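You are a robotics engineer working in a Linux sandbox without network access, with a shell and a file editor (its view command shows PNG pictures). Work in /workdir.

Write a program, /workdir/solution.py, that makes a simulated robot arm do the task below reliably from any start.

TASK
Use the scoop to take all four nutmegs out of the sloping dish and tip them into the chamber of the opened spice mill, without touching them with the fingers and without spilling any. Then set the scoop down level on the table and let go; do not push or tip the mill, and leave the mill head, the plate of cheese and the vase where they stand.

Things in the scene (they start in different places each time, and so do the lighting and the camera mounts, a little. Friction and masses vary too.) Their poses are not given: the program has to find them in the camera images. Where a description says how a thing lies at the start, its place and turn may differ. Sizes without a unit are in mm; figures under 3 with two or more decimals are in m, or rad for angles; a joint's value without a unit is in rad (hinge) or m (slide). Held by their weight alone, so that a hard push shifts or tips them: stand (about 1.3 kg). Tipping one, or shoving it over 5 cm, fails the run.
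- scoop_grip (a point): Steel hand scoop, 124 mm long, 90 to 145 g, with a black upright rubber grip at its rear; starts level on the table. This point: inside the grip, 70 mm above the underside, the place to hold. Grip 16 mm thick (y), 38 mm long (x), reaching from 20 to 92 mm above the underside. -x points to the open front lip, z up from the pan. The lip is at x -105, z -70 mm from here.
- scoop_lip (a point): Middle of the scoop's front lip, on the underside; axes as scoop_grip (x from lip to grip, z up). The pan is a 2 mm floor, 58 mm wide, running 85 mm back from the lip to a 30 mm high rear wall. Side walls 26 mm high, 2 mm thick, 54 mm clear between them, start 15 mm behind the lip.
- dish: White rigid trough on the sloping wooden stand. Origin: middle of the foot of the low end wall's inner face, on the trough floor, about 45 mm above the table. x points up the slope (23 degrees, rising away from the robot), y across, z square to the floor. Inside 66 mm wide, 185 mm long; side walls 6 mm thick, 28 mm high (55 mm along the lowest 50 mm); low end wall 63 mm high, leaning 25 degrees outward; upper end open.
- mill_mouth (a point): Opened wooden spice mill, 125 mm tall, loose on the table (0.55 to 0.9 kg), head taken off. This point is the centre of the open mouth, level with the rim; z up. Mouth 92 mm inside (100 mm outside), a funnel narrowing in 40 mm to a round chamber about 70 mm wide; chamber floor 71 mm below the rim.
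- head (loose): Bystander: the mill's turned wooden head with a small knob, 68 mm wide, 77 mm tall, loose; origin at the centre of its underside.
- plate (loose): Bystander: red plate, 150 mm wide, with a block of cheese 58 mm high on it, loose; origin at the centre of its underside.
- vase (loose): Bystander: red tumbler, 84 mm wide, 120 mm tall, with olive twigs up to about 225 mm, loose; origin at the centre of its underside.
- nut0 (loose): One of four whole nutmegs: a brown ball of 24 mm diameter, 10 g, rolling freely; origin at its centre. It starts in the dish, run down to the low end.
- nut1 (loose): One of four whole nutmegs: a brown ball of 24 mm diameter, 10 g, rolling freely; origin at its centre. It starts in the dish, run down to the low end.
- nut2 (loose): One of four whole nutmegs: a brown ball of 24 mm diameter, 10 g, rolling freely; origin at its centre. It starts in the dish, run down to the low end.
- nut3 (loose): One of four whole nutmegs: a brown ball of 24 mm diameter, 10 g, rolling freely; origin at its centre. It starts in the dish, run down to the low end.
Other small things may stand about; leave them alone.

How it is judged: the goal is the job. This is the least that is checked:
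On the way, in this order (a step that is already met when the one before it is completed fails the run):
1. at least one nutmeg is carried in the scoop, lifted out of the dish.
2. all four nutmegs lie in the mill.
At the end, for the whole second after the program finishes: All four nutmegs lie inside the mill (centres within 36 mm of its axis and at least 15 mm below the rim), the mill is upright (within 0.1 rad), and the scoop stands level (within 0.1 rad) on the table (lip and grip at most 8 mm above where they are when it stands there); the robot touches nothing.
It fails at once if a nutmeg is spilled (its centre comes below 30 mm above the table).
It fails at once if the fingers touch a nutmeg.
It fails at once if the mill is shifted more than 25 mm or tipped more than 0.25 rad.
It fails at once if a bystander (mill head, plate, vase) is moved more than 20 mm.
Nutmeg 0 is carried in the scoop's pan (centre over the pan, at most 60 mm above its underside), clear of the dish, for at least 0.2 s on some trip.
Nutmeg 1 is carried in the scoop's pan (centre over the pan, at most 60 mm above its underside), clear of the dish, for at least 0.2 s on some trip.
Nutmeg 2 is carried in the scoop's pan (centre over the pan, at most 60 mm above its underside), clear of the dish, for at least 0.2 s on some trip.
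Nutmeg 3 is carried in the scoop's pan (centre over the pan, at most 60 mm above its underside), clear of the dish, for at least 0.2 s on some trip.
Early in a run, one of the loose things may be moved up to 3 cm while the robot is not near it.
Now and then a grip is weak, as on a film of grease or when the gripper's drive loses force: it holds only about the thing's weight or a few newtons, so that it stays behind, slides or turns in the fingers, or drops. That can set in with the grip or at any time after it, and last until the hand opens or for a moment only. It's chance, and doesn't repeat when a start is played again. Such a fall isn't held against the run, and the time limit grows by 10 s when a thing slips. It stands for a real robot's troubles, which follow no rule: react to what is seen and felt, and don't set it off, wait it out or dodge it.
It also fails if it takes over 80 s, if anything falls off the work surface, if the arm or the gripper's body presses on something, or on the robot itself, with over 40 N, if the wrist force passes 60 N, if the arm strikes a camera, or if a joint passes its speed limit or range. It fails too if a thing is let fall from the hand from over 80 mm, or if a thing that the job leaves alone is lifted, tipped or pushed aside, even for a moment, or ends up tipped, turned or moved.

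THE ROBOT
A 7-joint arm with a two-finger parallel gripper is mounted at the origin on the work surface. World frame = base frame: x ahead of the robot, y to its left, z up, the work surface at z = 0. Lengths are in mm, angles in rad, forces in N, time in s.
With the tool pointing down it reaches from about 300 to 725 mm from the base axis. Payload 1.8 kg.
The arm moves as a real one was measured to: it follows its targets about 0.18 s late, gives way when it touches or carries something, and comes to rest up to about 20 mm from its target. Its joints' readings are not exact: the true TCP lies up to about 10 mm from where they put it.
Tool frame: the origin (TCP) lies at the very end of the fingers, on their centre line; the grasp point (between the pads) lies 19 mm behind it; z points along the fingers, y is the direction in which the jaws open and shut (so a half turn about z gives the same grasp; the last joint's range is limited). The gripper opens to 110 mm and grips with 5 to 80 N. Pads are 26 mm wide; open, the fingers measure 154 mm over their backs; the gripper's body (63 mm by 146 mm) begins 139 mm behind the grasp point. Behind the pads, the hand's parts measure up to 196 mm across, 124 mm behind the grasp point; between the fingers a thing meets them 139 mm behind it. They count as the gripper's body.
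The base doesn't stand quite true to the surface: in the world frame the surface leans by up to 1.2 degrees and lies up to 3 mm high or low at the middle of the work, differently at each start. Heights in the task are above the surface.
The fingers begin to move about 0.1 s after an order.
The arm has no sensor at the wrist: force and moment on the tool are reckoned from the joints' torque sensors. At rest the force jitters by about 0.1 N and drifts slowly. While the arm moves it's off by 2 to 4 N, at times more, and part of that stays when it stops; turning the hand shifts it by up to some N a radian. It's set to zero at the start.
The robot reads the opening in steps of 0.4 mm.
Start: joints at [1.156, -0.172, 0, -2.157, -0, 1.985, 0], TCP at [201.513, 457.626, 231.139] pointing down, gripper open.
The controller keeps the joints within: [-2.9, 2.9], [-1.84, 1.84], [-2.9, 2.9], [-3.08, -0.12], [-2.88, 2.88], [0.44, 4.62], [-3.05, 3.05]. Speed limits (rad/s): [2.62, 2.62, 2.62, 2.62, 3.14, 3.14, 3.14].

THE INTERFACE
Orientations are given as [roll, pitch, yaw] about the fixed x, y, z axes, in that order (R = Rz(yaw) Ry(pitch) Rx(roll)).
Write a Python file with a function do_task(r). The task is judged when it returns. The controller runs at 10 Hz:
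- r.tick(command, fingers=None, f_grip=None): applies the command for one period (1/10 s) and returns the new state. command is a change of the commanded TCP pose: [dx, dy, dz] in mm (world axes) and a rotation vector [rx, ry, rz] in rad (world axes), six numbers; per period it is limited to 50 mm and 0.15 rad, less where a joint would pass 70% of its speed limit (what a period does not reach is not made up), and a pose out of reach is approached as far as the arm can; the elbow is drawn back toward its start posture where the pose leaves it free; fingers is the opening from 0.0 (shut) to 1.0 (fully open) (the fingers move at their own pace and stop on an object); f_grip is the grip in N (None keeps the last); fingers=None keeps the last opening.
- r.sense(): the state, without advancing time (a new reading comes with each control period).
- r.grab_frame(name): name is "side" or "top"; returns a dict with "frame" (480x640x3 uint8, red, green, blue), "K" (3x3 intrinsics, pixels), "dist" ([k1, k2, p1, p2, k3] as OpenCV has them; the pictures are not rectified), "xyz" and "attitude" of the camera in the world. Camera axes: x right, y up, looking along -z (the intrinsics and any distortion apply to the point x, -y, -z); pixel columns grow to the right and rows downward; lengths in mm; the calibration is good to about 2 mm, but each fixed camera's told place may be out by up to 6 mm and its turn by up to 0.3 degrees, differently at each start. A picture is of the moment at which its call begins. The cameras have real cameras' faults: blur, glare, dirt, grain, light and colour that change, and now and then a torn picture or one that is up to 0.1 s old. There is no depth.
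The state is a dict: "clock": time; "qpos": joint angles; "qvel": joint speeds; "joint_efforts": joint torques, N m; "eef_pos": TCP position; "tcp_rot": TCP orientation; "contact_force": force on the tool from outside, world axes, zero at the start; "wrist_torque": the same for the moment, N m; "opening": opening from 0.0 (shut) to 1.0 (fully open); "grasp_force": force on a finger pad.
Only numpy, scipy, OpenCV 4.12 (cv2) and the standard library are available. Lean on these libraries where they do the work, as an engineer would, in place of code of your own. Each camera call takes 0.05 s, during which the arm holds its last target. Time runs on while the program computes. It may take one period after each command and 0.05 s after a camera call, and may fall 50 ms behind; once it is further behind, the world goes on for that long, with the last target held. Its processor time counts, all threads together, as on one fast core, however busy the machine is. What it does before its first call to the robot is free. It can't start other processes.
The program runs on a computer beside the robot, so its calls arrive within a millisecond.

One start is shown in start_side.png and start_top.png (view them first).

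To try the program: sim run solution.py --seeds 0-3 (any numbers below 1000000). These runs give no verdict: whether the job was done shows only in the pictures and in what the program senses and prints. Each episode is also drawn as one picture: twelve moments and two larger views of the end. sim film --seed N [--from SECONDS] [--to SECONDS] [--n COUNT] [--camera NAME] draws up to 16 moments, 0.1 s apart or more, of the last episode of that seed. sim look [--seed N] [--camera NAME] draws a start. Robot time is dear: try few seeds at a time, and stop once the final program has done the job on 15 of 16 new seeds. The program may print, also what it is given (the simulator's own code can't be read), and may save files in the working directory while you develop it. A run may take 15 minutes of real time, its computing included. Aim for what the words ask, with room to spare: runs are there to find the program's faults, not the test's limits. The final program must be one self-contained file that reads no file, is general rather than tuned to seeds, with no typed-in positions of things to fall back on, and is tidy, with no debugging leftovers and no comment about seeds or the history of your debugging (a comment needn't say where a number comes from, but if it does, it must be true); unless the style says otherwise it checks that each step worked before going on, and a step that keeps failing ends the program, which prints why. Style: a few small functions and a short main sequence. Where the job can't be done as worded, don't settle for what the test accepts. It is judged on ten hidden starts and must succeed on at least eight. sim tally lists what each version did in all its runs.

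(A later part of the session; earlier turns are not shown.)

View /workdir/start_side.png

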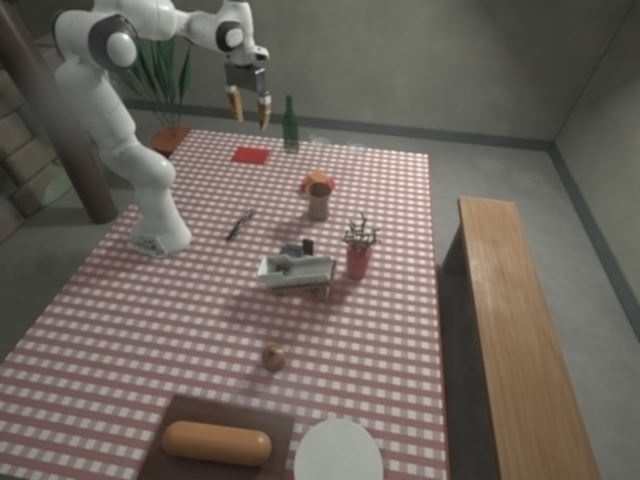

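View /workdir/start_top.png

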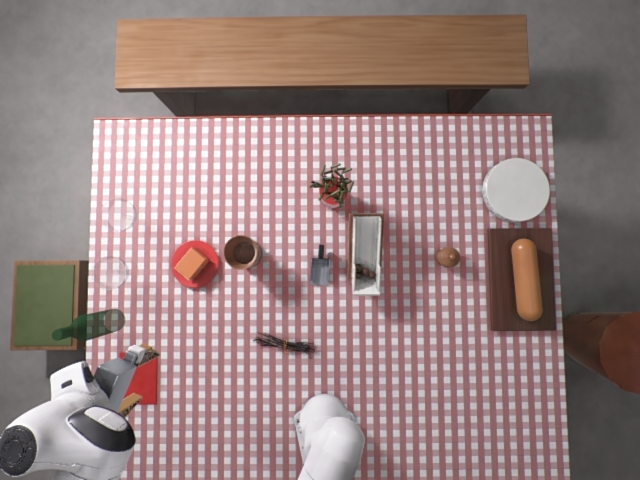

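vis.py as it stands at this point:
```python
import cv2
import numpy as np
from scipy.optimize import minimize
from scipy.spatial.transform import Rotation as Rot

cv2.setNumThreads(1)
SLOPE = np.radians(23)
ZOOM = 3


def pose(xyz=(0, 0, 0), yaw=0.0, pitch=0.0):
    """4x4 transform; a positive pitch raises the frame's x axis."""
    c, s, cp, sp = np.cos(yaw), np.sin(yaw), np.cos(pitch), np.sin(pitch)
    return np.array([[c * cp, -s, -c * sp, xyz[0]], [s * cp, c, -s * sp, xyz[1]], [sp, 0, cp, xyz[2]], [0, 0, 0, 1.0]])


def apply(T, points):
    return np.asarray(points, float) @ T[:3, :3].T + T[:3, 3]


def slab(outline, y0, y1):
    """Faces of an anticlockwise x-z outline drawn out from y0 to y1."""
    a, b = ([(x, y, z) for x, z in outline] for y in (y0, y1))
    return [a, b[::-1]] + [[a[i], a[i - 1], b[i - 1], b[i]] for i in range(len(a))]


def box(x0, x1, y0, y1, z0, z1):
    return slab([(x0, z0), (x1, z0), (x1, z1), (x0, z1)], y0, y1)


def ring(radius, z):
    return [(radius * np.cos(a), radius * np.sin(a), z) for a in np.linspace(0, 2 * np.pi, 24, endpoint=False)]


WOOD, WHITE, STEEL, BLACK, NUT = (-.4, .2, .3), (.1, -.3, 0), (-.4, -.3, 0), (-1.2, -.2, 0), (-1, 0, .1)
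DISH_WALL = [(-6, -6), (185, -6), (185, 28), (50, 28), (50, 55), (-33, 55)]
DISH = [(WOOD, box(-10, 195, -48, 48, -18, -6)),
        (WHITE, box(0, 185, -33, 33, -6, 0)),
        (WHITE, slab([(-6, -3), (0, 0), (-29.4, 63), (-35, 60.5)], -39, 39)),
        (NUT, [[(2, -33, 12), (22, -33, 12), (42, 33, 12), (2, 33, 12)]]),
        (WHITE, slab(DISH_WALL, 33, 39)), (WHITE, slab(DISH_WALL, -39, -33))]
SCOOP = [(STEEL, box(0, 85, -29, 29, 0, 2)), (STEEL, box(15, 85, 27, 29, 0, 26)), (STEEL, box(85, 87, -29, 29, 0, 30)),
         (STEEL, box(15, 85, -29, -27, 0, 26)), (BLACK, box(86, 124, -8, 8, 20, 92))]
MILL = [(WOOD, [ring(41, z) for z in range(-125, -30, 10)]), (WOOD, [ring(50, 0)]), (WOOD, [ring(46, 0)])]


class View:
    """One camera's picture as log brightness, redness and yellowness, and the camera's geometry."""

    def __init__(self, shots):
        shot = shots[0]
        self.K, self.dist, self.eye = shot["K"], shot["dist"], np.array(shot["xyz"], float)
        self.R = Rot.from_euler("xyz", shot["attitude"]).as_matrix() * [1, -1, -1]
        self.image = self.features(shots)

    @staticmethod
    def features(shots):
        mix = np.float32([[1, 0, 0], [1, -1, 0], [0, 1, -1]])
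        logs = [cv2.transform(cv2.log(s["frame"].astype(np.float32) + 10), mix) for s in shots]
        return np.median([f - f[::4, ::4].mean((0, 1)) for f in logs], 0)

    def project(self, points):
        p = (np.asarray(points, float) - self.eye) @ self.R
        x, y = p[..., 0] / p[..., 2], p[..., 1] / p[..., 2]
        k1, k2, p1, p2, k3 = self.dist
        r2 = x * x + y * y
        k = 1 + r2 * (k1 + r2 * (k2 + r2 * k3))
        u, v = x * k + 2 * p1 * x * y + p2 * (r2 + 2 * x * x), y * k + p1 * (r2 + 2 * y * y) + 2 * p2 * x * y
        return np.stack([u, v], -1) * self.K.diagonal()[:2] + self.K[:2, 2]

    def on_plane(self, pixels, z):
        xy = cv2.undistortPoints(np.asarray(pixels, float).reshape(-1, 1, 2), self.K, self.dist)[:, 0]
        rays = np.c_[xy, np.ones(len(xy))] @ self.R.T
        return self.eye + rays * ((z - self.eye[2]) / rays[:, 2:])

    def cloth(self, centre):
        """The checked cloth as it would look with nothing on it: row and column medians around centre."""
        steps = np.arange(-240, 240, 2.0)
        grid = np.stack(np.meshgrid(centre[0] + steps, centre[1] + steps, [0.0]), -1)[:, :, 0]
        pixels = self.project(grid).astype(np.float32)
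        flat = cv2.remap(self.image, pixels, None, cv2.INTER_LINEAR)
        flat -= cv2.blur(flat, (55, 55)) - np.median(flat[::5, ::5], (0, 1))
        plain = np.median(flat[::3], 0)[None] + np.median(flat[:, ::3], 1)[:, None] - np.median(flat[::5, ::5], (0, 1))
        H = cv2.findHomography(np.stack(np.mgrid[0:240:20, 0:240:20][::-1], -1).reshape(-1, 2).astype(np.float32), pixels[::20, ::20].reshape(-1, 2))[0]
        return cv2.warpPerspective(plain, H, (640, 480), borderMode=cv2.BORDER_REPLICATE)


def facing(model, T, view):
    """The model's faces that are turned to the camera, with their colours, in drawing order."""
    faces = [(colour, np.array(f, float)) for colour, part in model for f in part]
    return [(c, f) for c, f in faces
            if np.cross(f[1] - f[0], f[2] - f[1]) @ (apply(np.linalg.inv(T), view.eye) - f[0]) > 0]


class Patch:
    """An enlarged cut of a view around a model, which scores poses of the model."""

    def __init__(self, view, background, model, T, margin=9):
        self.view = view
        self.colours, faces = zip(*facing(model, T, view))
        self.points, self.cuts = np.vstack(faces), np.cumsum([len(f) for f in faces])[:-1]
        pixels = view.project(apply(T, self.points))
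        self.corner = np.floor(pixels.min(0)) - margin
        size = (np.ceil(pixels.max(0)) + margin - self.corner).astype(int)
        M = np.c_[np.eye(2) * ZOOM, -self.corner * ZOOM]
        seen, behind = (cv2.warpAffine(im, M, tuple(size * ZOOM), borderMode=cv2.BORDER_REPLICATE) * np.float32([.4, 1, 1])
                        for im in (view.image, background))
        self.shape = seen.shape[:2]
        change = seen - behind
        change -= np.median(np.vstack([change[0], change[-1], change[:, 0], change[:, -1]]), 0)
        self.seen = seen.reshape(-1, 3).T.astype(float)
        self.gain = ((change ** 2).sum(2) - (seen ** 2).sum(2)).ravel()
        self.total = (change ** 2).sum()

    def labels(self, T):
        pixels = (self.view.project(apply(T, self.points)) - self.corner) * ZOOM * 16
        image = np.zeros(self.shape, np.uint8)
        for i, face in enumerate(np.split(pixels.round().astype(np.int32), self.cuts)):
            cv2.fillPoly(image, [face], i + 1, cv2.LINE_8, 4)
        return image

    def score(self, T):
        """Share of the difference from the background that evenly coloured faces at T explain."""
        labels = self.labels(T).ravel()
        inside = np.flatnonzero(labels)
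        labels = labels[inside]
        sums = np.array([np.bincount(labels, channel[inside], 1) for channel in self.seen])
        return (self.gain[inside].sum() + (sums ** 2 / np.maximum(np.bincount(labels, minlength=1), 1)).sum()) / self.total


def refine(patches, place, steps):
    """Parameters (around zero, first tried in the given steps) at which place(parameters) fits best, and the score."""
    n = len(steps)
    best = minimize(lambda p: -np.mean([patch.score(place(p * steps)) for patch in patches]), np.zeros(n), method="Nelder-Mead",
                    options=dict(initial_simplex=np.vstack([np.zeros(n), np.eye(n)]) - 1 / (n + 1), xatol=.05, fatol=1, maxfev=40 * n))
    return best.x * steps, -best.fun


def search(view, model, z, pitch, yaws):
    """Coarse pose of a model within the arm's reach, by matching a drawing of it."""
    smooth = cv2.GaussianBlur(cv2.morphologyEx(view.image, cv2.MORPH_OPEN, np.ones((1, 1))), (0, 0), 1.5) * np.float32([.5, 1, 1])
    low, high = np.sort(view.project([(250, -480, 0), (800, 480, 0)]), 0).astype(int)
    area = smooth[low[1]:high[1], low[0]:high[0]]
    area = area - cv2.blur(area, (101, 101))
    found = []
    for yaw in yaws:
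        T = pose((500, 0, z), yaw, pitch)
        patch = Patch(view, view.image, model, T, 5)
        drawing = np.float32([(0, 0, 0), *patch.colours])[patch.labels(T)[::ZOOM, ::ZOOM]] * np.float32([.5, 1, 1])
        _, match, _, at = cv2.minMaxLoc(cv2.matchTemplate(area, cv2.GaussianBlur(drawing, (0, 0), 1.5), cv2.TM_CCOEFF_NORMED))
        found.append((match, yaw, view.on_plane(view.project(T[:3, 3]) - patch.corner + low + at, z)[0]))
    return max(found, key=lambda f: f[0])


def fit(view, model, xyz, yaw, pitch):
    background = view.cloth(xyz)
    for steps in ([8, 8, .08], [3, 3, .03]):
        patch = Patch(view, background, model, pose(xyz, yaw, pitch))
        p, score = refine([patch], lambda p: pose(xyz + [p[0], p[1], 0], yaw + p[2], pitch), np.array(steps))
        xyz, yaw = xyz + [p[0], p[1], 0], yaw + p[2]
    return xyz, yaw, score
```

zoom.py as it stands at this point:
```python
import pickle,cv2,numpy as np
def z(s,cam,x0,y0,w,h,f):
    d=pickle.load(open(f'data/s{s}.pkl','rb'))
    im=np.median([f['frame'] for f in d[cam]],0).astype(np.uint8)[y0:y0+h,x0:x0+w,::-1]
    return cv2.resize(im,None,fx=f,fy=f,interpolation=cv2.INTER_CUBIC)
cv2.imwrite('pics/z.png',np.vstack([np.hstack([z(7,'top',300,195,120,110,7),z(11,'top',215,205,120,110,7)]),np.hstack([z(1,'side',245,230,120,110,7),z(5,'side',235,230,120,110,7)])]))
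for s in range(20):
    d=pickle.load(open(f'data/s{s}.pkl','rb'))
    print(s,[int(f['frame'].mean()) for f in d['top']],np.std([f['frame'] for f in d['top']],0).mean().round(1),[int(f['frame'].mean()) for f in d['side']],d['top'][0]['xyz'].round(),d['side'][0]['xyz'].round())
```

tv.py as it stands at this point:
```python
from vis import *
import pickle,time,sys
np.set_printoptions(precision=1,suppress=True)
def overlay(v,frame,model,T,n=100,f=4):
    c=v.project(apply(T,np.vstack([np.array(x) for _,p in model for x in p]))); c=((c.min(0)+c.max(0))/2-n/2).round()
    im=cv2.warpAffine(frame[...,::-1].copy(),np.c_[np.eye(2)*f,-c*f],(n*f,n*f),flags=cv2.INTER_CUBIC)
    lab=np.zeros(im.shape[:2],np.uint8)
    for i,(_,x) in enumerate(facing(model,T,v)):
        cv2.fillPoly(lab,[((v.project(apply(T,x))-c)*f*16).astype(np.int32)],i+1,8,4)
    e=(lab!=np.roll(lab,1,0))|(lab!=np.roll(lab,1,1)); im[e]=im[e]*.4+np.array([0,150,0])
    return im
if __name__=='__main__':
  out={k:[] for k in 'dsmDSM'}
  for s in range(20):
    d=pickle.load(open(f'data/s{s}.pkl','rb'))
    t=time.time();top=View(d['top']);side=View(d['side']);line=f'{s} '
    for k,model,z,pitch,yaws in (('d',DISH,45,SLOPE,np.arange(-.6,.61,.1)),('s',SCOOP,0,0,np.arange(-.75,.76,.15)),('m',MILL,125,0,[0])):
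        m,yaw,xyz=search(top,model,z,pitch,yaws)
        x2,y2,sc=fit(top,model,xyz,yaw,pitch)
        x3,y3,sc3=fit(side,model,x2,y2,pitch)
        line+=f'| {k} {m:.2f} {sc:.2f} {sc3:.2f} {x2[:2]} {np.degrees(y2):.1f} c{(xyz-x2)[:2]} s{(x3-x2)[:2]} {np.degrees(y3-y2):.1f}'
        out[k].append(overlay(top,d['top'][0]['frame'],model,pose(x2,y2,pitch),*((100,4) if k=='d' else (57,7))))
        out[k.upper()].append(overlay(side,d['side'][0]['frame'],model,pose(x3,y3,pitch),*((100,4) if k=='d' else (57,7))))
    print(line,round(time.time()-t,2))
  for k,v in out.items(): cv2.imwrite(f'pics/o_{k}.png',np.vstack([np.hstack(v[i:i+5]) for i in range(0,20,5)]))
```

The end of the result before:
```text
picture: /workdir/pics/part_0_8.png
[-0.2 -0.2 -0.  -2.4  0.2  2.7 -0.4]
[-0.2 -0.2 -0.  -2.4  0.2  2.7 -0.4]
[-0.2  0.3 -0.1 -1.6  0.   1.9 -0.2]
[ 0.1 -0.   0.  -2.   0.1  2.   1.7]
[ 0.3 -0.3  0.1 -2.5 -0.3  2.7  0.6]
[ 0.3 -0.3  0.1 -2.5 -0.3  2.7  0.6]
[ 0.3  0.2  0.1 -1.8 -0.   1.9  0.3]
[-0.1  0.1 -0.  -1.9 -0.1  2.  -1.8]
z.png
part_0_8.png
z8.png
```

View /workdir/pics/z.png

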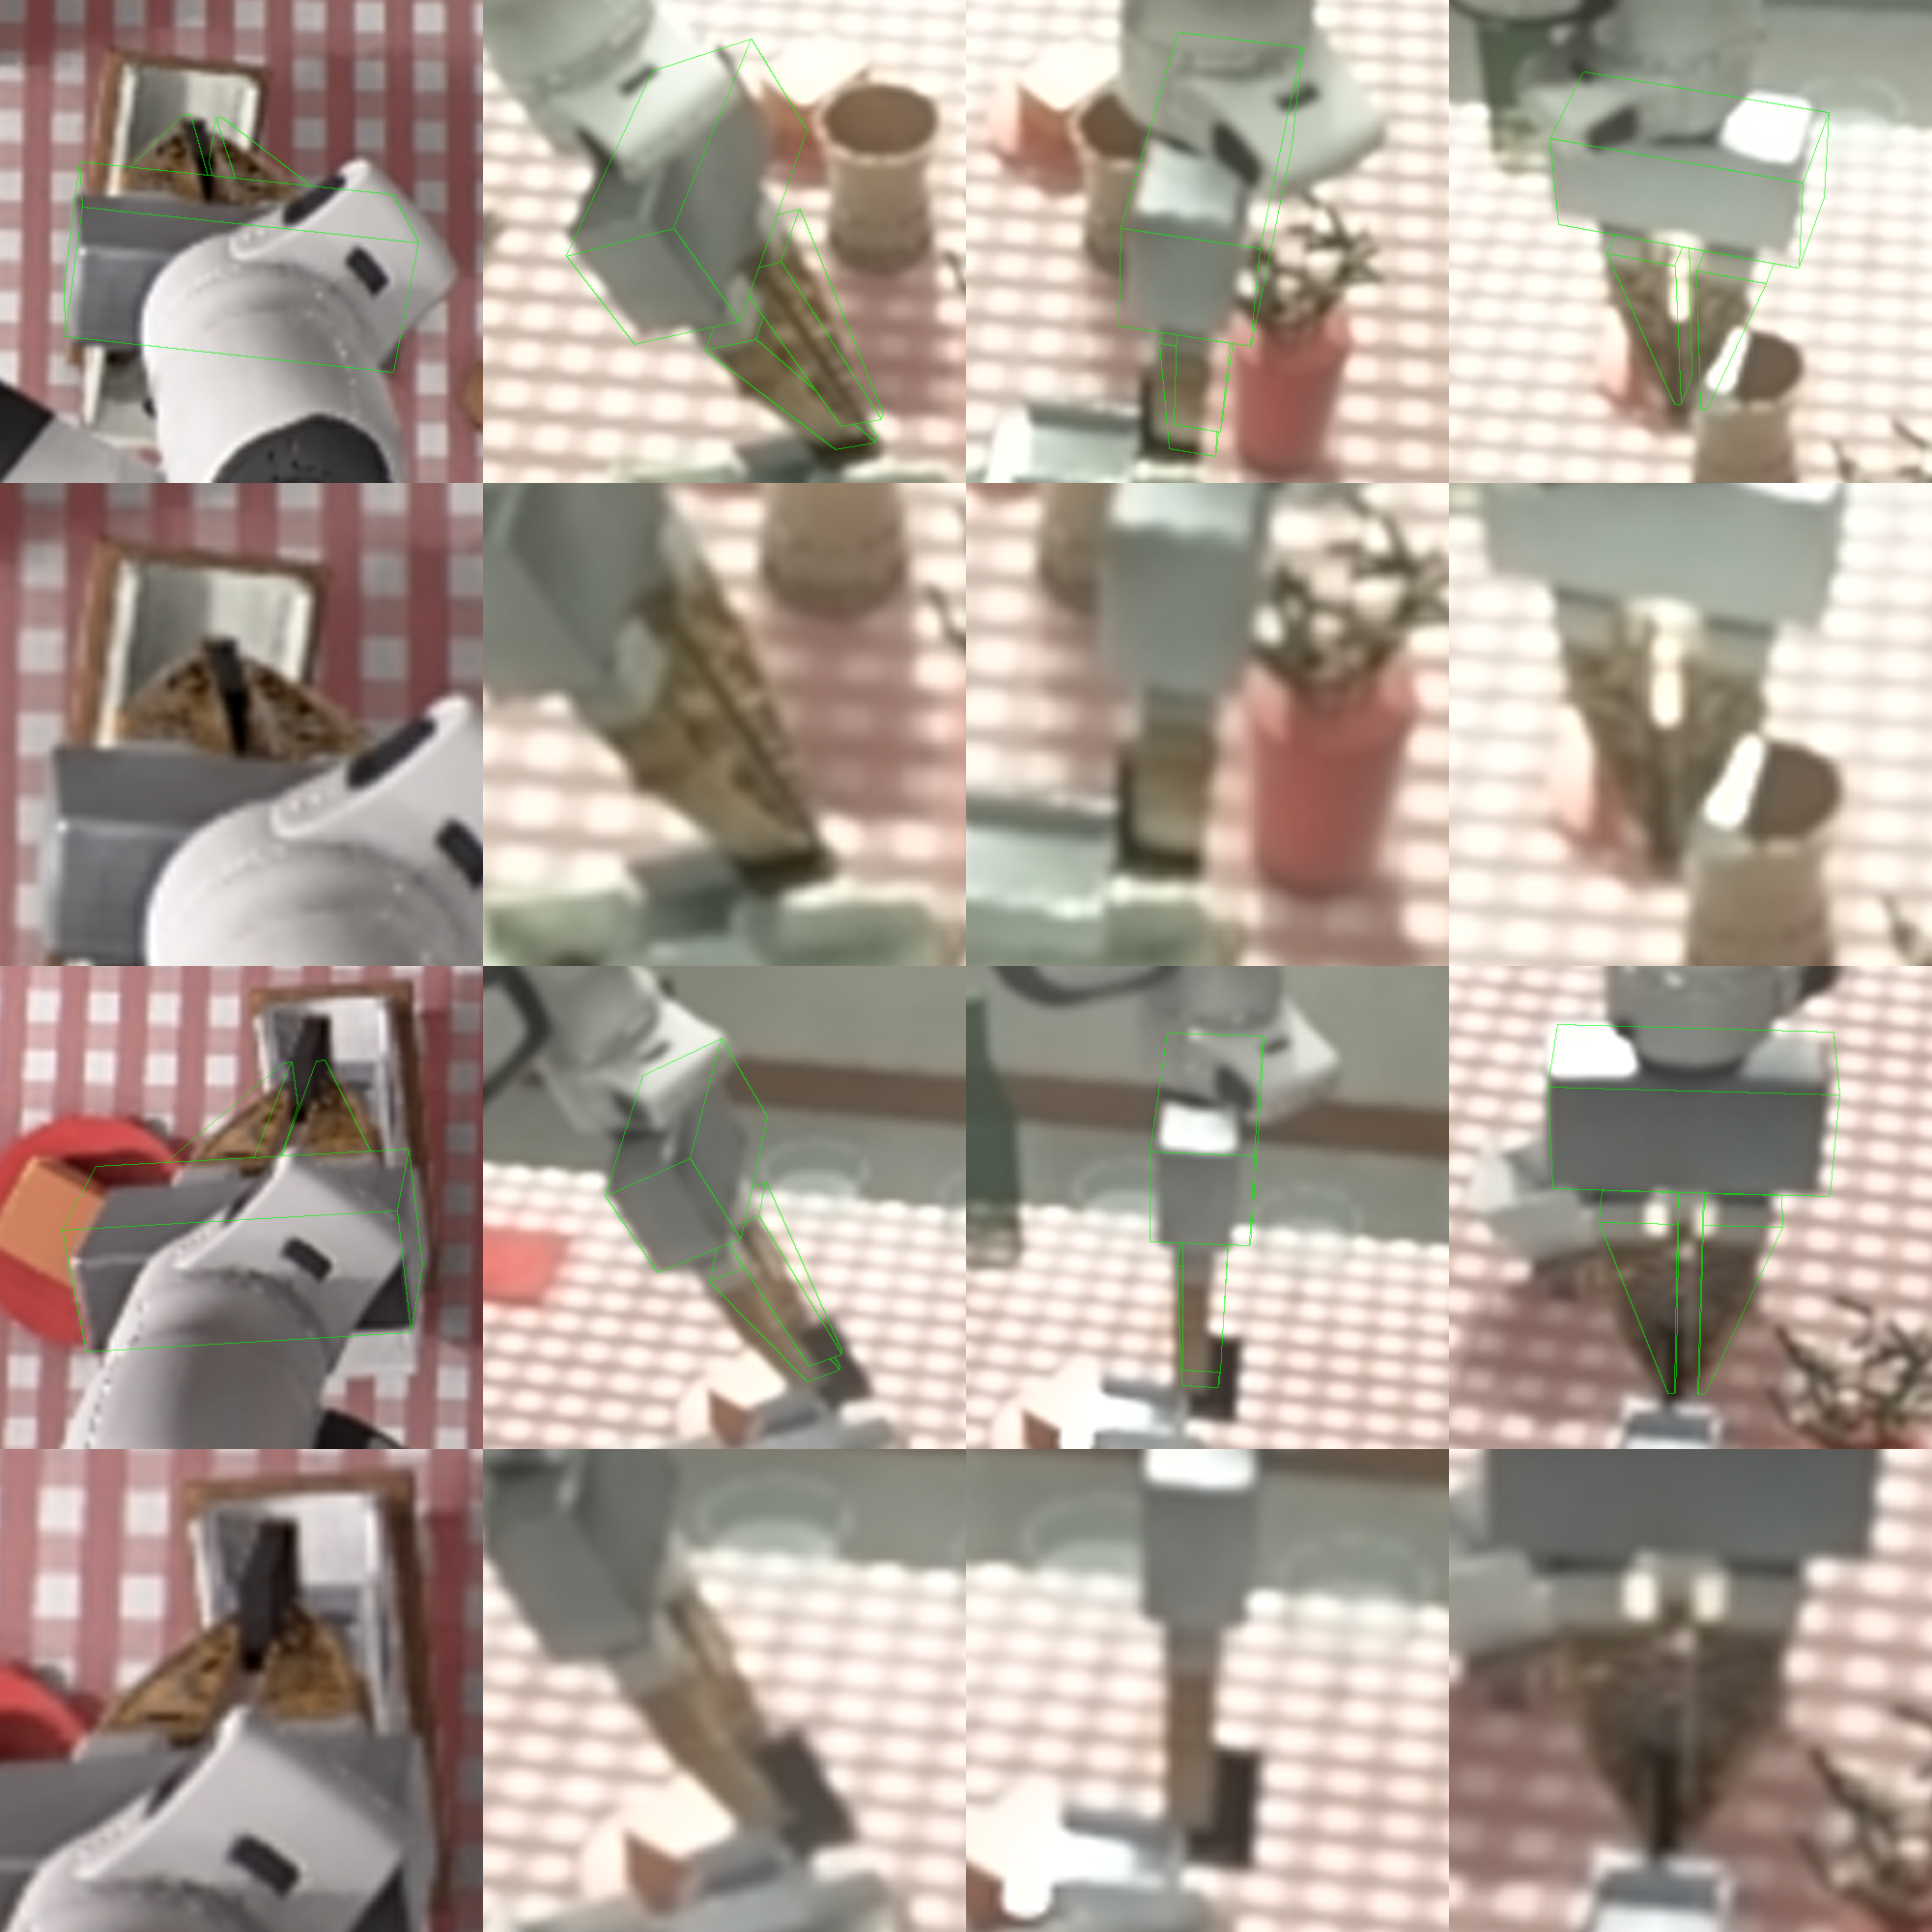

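```bash
cd /workdir; python3 - <<'E'
s=open('vis.py').read()
a=s.index('class Patch'); 
s=s[:a]+'''class Patch:
    """An enlarged cut of a view around a model, which scores poses of the model."""

    def __init__(self, view, backgrounds, model, T, margin=9):
        self.view = view
        self.colours, faces = zip(*facing(model, T, view))
        self.points, self.cuts = np.vstack(faces), np.cumsum([len(f) for f in faces])[:-1]
        pixels = view.project(apply(T, self.points))
        self.corner = np.floor(pixels.min(0)) - margin
        size = (np.ceil(pixels.max(0)) + margin - self.corner).astype(int) * ZOOM
        M = np.c_[np.eye(2), -self.corner] * ZOOM
        seen, *behind = (cv2.warpAffine(image, M, tuple(size), borderMode=cv2.BORDER_REPLICATE).reshape(-1, 3) * WEIGHTS
                         for image in (view.image, *backgrounds))
        self.shape, self.seen = size[::-1], seen.T.astype(float, order="C")
        outside = self.labels(T).ravel() == 0
        change = np.min([((seen - b - np.median((seen - b)[outside][::7], 0)) ** 2).sum(1) for b in behind], 0)
        self.scale = CAP * np.median(change[~outside]) + 1e-4
        self.foreign = change / (change + self.scale)

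    def labels(self, T):
        pixels = (self.view.project(apply(T, self.points)) - self.corner) * ZOOM * 16
        image = np.zeros(self.shape, np.uint8)
        for i, face in enumerate(np.split(pixels.round().astype(np.int32), self.cuts)):
            cv2.fillPoly(image, [face], i + 1, cv2.LINE_8, 4)
        return image

    def score(self, T):
        """How much better evenly coloured faces at T explain their pixels than the background does."""
        labels = self.labels(T).ravel()
        inside = np.flatnonzero(labels)
        labels = labels[inside].astype(np.intp)
        counts = np.maximum(np.bincount(labels, minlength=1), 1)
        misfit = sum((v - (np.bincount(labels, v, 1) / counts)[labels]) ** 2 for v in self.seen.take(inside, 1))
        return (self.foreign[inside] - misfit / (misfit + self.scale)).sum() / max(len(inside), 1)


def refine(patches, place, steps):
    """Parameters (around zero, first tried in the given steps) at which place(parameters) fits best, and the score."""
    n, steps = len(steps), np.array(steps)
    best = minimize(lambda p: -np.mean([patch.score(place(p * steps)) for patch in patches]), np.zeros(n), method="Nelder-Mead",
                    options=dict(initial_simplex=np.vstack([np.zeros(n), np.eye(n)]) - 1 / (n + 1), xatol=.05, fatol=1, maxfev=40 * n))
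    return best.x * steps, -best.fun


def search(view, model, z, pitch, yaws, count=1):
    """Coarse poses of a model within the arm's reach, by matching a drawing of it."""
    low, high = np.sort(view.project([(250, -480, 0), (800, 480, 0)]), 0).astype(int)
    area = cv2.GaussianBlur(view.image[low[1]:high[1], low[0]:high[0]], (0, 0), 1.5) * WEIGHTS
    area -= cv2.blur(area, (101, 101))
    found = []
    for yaw in yaws:
        T = pose((500, 0, z), yaw, pitch)
        patch = Patch(view, [view.image], model, T, 5)
        drawing = np.float32([(0, 0, 0), *patch.colours])[patch.labels(T)[::ZOOM, ::ZOOM]] * WEIGHTS
        matches = cv2.matchTemplate(area, cv2.GaussianBlur(drawing, (0, 0), 1.5), cv2.TM_CCOEFF_NORMED)
        for _ in range(count):
            _, match, _, at = cv2.minMaxLoc(matches)
            cv2.circle(matches, at, 15, -1, -1)
            found.append((match, yaw, view.on_plane(view.project(T[:3, 3]) - patch.corner + low + at, z)[0]))
    return sorted(found, key=lambda f: -f[0])[:count]


def fit(view, model, xyz, yaw, pitch):
    background = view.cloth(xyz)
    for steps in ([8, 8, .08], [3, 3, .03]):
        patch = Patch(view, [background], model, pose(xyz, yaw, pitch))
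        p, score = refine([patch], lambda p: pose(xyz + [p[0], p[1], 0], yaw + p[2], pitch), steps)
        xyz, yaw = xyz + [p[0], p[1], 0], yaw + p[2]
    return xyz, yaw, score
'''
s=s.replace("ZOOM = 3\n","ZOOM = 3\nCAP = 1.0\nWEIGHTS = np.float32([.4, 1, 1])\n")
s=s.replace("MILL = [(WOOD, [ring(41, z) for z in range(-125, -30, 10)]), (WOOD, [ring(50, 0)]), (WOOD, [ring(46, 0)])]","MILL = [(WOOD, [ring(42, -125), ring(42, -80), ring(50, 0), ring(46, 0)]), (DARK_WOOD, [ring(33, -45)])]")
s=s.replace("WOOD, WHITE, STEEL, BLACK, NUT = (-.4, .2, .3),","WOOD, DARK_WOOD, WHITE, STEEL, BLACK, NUT = (-.4, .1, .3), (-.9, .1, .3),")
s=s.replace("np.cross(f[1] - f[0], f[2] - f[1])","np.cross(f[1] - f[0], f[2] - f[1])")
open('vis.py','w').write(s)
E
cat > tv2.py <<'E'
from tv import *
import vis
out={k:[] for k in 'dsm'}
for s in range(20):
    d=pickle.load(open(f'data/s{s}.pkl','rb'))
    t=time.time();top=View(d['top']);line=f'{s} '
    for k,model,z,pitch,yaws,c in (('d',DISH,45,SLOPE,np.arange(-.6,.61,.1),1),('s',SCOOP,0,0,np.arange(-.75,.76,.15),1),('m',MILL,125,0,[0],4)):
        R=[(m,*fit(top,model,xyz,yaw,pitch)) for m,yaw,xyz in search(top,model,z,pitch,yaws,c)]
        m,x2,y2,sc=max(R,key=lambda r:r[3])
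        line+=f'| {k} '+' '.join(f'{r[0]:.2f}/{r[3]:.2f}' for r in R)+f' {x2[:2]} {np.degrees(y2):.1f}'
        out[k].append(overlay(top,d['top'][0]['frame'],model,pose(x2,y2,pitch),*((100,4) if k=='d' else (57,7))))
    print(line,round(time.time()-t,2))
for k,v in out.items(): cv2.imwrite(f'pics/o_{k}.png',np.vstack([np.hstack(v[i:i+5]) for i in range(0,20,5)]))
E
OMP_NUM_THREADS=1 python3 tv2.py 2>&1 | grep -v -i warn
```

View /workdir/pics/o_m.png

```text
0 | d 0.63/0.29 [462.8 190.4] -13.0| s 0.72/0.33 [417.1  42.8] 1.2| m 0.90/0.42 0.60/0.12 0.54/0.07 0.35/0.24 [ 541.6 -166.6] -2.1 1.94
1 | d 0.75/0.34 [ 465.7 -233.3] 8.0| s 0.80/0.37 [380.4 -12.4] 20.9| m 0.78/0.39 0.52/-0.04 0.38/0.19 0.36/0.19 [512.1 265.2] -2.9 1.57
2 | d 0.71/0.27 [486.2 184.4] -7.3| s 0.77/0.34 [422.9  11. ] 1.6| m 0.86/0.39 0.49/0.13 0.47/0.00 0.30/0.41 [476.6 334.9] -27.7 1.66
3 | d 0.77/0.31 [ 486.8 -215.8] 1.1| s 0.69/0.31 [441.5 -55.4] 9.7| m 0.84/0.39 0.58/0.14 0.47/0.07 0.42/0.11 [578.7 137.6] 0.0 1.77
4 | d 0.65/0.27 [483.1 195.9] -8.0| s 0.75/0.32 [456.4   2.9] 8.1| m 0.88/0.41 0.57/0.08 0.45/0.18 0.37/0.40 [ 530.2 -217.6] -0.8 1.72
5 | d 0.72/0.35 [ 412.2 -217.9] -4.1| s 0.74/0.35 [419.5 -13.6] 12.3| m 0.68/0.38 0.56/0.13 0.41/0.17 0.36/0.23 [570.8 210.6] 9.0 1.76
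6 | d 0.72/0.30 [510.1 235.2] -2.4| s 0.72/0.34 [426.7 -58.8] 0.7| m 0.85/0.42 0.62/0.15 0.32/0.78 0.31/0.23 [ 407.6 -608.6] 122.7 1.82
7 | d 0.75/0.33 [ 474.1 -150.8] -4.8| s 0.76/0.33 [410.   -4.9] -6.9| m 0.79/0.36 0.63/0.13 0.56/-0.03 0.42/0.21 [562.8 214.4] 5.0 1.74
8 | d 0.68/0.28 [416.7 195.4] 4.6| s 0.68/0.34 [384.1  39.8] -19.9| m 0.87/0.41 0.66/0.15 0.35/0.01 0.32/0.39 [ 604.3 -228.8] 2.2 1.83
9 | d 0.73/0.33 [ 521.3 -237.8] 5.0| s 0.72/0.26 [443.3  -1.6] 1.9| m 0.76/0.38 0.57/0.17 0.51/0.10 0.31/0.14 [593.  204.8] 0.8 1.8
10 | d 0.68/0.27 [452.9 192.3] -6.7| s 0.76/0.36 [468.2  15.5] 11.7| m 0.86/0.43 0.64/0.15 0.44/0.06 0.30/0.39 [ 564.9 -229.2] -1.6 2.05
11 | d 0.54/0.23 [439.4 256.5] -10.6| s 0.74/0.26 [428.9  -1.3] -0.7| m 0.81/0.41 0.43/0.16 0.40/0.09 0.33/0.24 [ 511.3 -239.5] 1.8 1.8
12 | d 0.77/0.31 [ 494.1 -147.8] -5.7| s 0.73/0.34 [421.   87.1] -15.6| m 0.80/0.38 0.64/0.19 0.49/0.09 0.33/0.20 [554.8 247.6] 0.1 1.78
13 | d 0.79/0.33 [ 408.1 -160.4] -4.1| s 0.74/0.35 [462.1  53.8] 9.9| m 0.69/0.38 0.61/0.16 0.52/-0.01 0.39/0.20 [608.5 222.4] -4.1 1.93
14 | d 0.79/0.31 [ 511.2 -182.5] 7.2| s 0.75/0.30 [464.8  39.1] 7.6| m 0.76/0.37 0.45/0.17 0.44/-0.01 0.36/0.19 [586.7 221.8] 1.4 1.47
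15 | d 0.67/0.25 [524.2 168. ] -8.0| s 0.73/0.28 [451.   -0.1] 6.6| m 0.84/0.41 0.66/0.18 0.51/0.12 0.38/0.09 [ 599.6 -220.8] 3.5 1.67
16 | d 0.74/0.31 [ 494.3 -203.5] -2.3| s 0.79/0.35 [382.   31.7] -1.0| m 0.80/0.37 0.48/0.03 0.42/0.17 0.37/0.18 [575.4 174.9] -3.7 1.7
17 | d 0.73/0.24 [420.8 166.3] -4.4| s 0.73/0.36 [410.4 -14.6] 20.0| m 0.90/0.43 0.59/0.16 0.42/0.11 0.38/0.06 [ 514.7 -184.3] 1.1 1.97
18 | d 0.76/0.36 [ 480.2 -157.7] -7.6| s 0.63/0.36 [453.2  18.1] 20.6| m 0.80/0.37 0.51/0.14 0.42/0.15 0.40/0.01 [558.6 200.2] -4.7 1.61
19 | d 0.76/0.35 [ 462.6 -166.2] -7.8| s 0.77/0.32 [401.2  -1.1] 8.3| m 0.83/0.39 0.67/0.15 0.43/0.15 0.41/0.00 [554.9 180.7] -4.4 1.82
```

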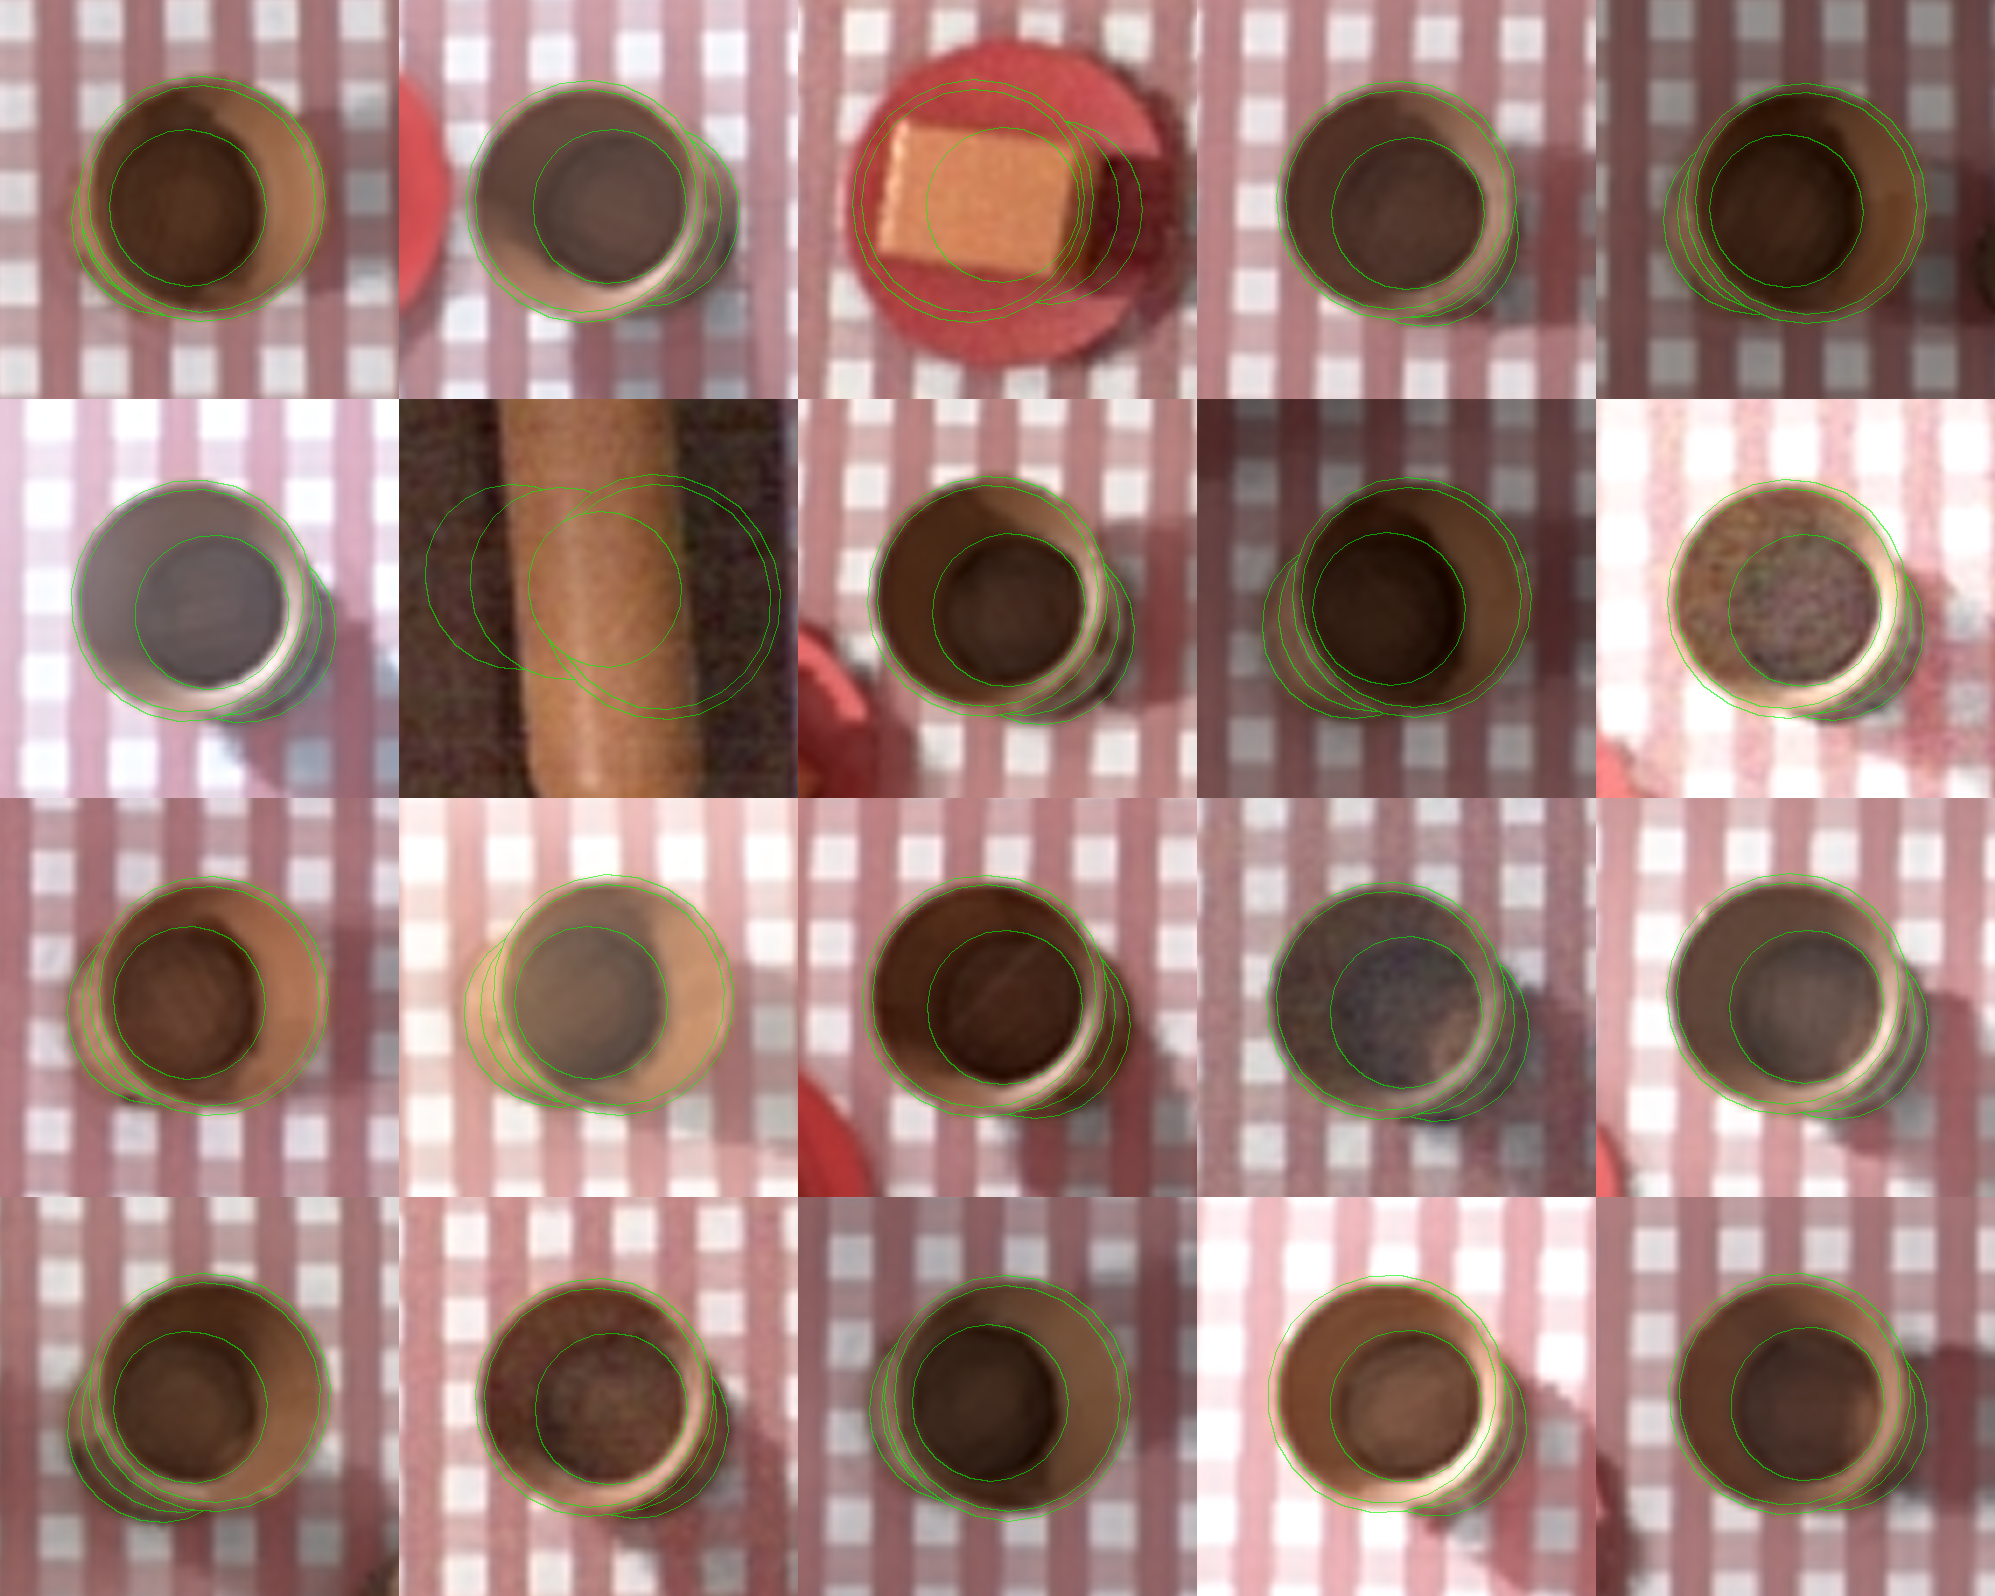

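```bash
cd /workdir; cat > tv3.py <<'E'
from tv import *
import vis
from multiprocessing import Pool
cfg=[(100,.4),(4,.4),(100,.2),(4,.2),(1,.2),(4,.1),(100,.1)]
def job(s):
    d=pickle.load(open(f'data/s{s}.pkl','rb'));top=View(d['top']);res=[]
    for model,z,pitch,yaws in ((DISH,45,SLOPE,np.arange(-.6,.61,.1)),(SCOOP,0,0,np.arange(-.75,.76,.15))):
        vis.WEIGHTS=np.float32([.4,1,1])
        m,yaw,xyz=search(top,model,z,pitch,yaws)[0];R=[]
        for c,w in cfg:
            vis.CAP=c;vis.WEIGHTS=np.float32([w,1,1])
            x,y,sc=fit(top,model,xyz,yaw,pitch);R.append([x[0],x[1]+110*np.sin(y),np.degrees(y)])
        res.append(R)
    return res
A=np.array(Pool(4).map(job,range(20)))
np.set_printoptions(linewidth=200)
for k in (0,1):
    D=A[:,k]-np.median(A[:,k],1,keepdims=True)
    for s in range(20): print(s,D[s,:,1],D[s,:,2])
    print(np.sqrt((D**2).mean(0)).T)
E
OMP_NUM_THREADS=1 python3 tv3.py 2>&1 | grep -v -i warn
```

```text
0 [ 0.  -8.2 -0.4  0.4 -0.6  0.4  1. ] [ 0.4 -3.1 -0.1 -0.1  0.   0.   0.3]
1 [ 0.  -0.   1.1  1.  -0.3  0.8 -0.1] [ 0.1  0.1 -0.  -0.  -0.3  0.3  0. ]
2 [ 0.   0.  -0.1 -0.5  0.2  0.2 -0.6] [ 0.1  0.1  0.1 -0.4  0.  -0.  -0.3]
3 [-0.4  0.2 -0.2 -0.2  0.2  0.   0. ] [ 0.2 -0.   0.1 -0.1  0.  -0.1  0.3]
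4 [-8.1  0.  -0.   0.1  0.1 -0.7  0. ] [ 0.3  0.  -0.   0.1  0.2 -0.7 -0.5]
5 [-0.3 -0.   0.5  0.   1.2  0.  -0.1] [ 0.1 -0.   0.2 -0.1  0.8  0.  -0. ]
6 [-4.9 -8.  -0.4  0.   0.   0.6  0.7] [-2.  -0.6 -0.4  0.   0.   0.3  0.3]
7 [-0.   0.1 -0.3 -0.   0.1  0.   0.5] [ 0.   0.   0.1 -0.  -0.2 -0.3  0.3]
8 [ 0.  -9.3 -0.1  0.   0.4 -0.1  0.6] [ 0.1 -1.1  0.   0.1 -0.2 -0.   0.3]
9 [-0.7 -1.   0.2  0.4  0.7 -0.3  0. ] [ 0.4 -0.3  0.2  0.  -0.1 -0.2  0.2]
10 [ 0.1 -0.1  0.5 -0.6  0.   0.2 -0.2] [ 0.1 -0.4  0.4 -0.9  0.   0.1 -0.3]
11 [-4.1 -4.5  0.  -0.1  3.8  4.5  1.7] [ 1.7  0.  -0.4 -0.9  0.5  0.9 -0. ]
12 [ 0.1 -0.1  0.   0.   0.1 -0.1 -0. ] [ 0.   0.   0.   0.  -0.2 -0.1 -0.1]
13 [-0.   0.1  0.   0.  -0.1  0.1 -0.3] [-0.1 -0.   0.1  0.1  0.   0.3 -0.1]
14 [-0.2  0.   0.2  0.3  0.2 -0.1 -0.1] [-0.2 -0.   0.5 -0.   0.   0.3  0.3]
15 [-6.4 -8.   0.9 -0.2  0.   0.8  1.3] [ 0.9  0.5  0.  -0.2 -0.4 -0.1  0.4]
16 [ 0.6  0.4  0.  -0.1 -0.2 -0.1  0.4] [ 0.1  0.   0.2 -0.3 -0.4 -0.3  0. ]
17 [-0.3 -0.8  0.3  0.2 -0.6  0.   0.7] [-0.3  0.   0.   0.  -0.2 -0.1  0.2]
18 [-0.1  0.  -0.2 -0.2  0.   0.1  0.4] [-0.1  0.  -0.1 -0.1  0.   0.   0.2]
19 [ 0.   0.1  0.  -0.3  0.  -0.2 -0. ] [ 0.   0.   0.   0.4 -0.  -0.2 -0.7]
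[[1.  0.9 0.4 0.3 0.4 0.5 0.7]
 [2.7 3.9 0.4 0.3 0.9 1.1 0.6]
 [0.6 0.8 0.2 0.3 0.3 0.3 0.3]]
0 [ 0.5  0.   0.7 -0.1 -1.  -0.2  0.7] [ 0.2 -0.5  0.8  0.  -0.6 -0.1  1. ]
1 [ 0.  -0.1  0.  -0.9 -0.   0.2  0.2] [-0.4 -0.4 -0.   0.   0.   1.5  0.8]
2 [-2.1 -2.3  0.   0.4 -0.   0.6  1.6] [-2.1 -1.2  0.3 -0.1  0.   0.8  1.2]
3 [14.  14.1  0.   1.3 -1.4 -1.8 -1.9] [ 9.3  8.8  0.   0.3 -0.5 -2.3 -2.3]
4 [-1.  -0.5  0.   1.2 -0.1  1.7  0.9] [-0.4 -0.9 -0.2  1.   0.   1.2  0.3]
5 [-1.1 -1.5  0.   0.6  0.3 -0.7  3.2] [-0.2  0.1 -0.2  0.8  0.  -0.1  2. ]
6 [ 0.3  1.2 -0.7  0.8  0.  -1.5 -0.9] [ 0.   1.7 -0.2  0.9  1.4 -0.6 -0.2]
7 [ 0.4  0.   0.   0.  -0.9 -2.7 -1.8] [ 0.   0.7  0.8  0.8 -0.1 -1.2 -0.1]
8 [-1.   0.  -0.2 -0.1  0.9  4.9  2.6] [-1.1 -0.6 -0.   0.   0.3  2.8  1.5]
9 [ 0.6  0.5  0.   0.8 -0.1 -0.3 -0.4] [ 0.8  0.8 -0.   0.3  0.  -0.8 -1. ]
10 [-0.4 -0.4 -0.3  0.   1.9  2.8  1. ] [-1.7  0.  -1.2 -0.4  1.9  2.4  0.9]
11 [-0.1  0.3  0.4  0.   0.1 -1.2 -1.3] [ 0.   0.8  0.9 -0.   0.8 -0.4 -0.6]
12 [ 0.  -0.8  0.2 -0.7 -0.8  0.2  1. ] [ 0.  -0.5  0.1 -0.4 -0.3  0.   0.6]
13 [-1.   0.1 -0.5  0.   0.3  0.  -0.2] [ 0.4  1.6 -0.4 -0.   0.5  0.  -0.3]
14 [-1.2 -1.5  0.   0.7 -0.5  3.4  2. ] [ 0.3 -0.9 -0.4  0.  -0.4  2.   0.8]
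15 [-1.2 -1.8  0.8  0.  -0.9  1.9  2.9] [ 0.4 -0.3  0.1 -0.4 -1.   0.   1.2]
16 [ 0.1 -0.5 -1.5  0.4 -0.2  0.3  0. ] [ 0.9  0.7 -0.4  0.   0.3 -0.  -0.8]
17 [ 0.6  0.6  0.  -0.  -0.5 -1.2  1.2] [-0.6  0.   0.3  0.3 -1.6 -2.4  0.3]
18 [-0.9 -0.4  0.6  0.  -1.2  2.   2.6] [ 0.  -0.4  0.1 -0.  -0.8  1.8  2.9]
19 [-1.2 -0.3 -0.5  0.   0.2  1.3  2.2] [-0.3  0.4  0.6 -0.8 -0.   0.   1.3]
[[1.  0.9 0.8 0.5 0.7 0.9 0.7]
 [3.3 3.3 0.5 0.6 0.8 1.9 1.7]
 [2.2 2.1 0.5 0.5 0.8 1.4 1.2]]
```

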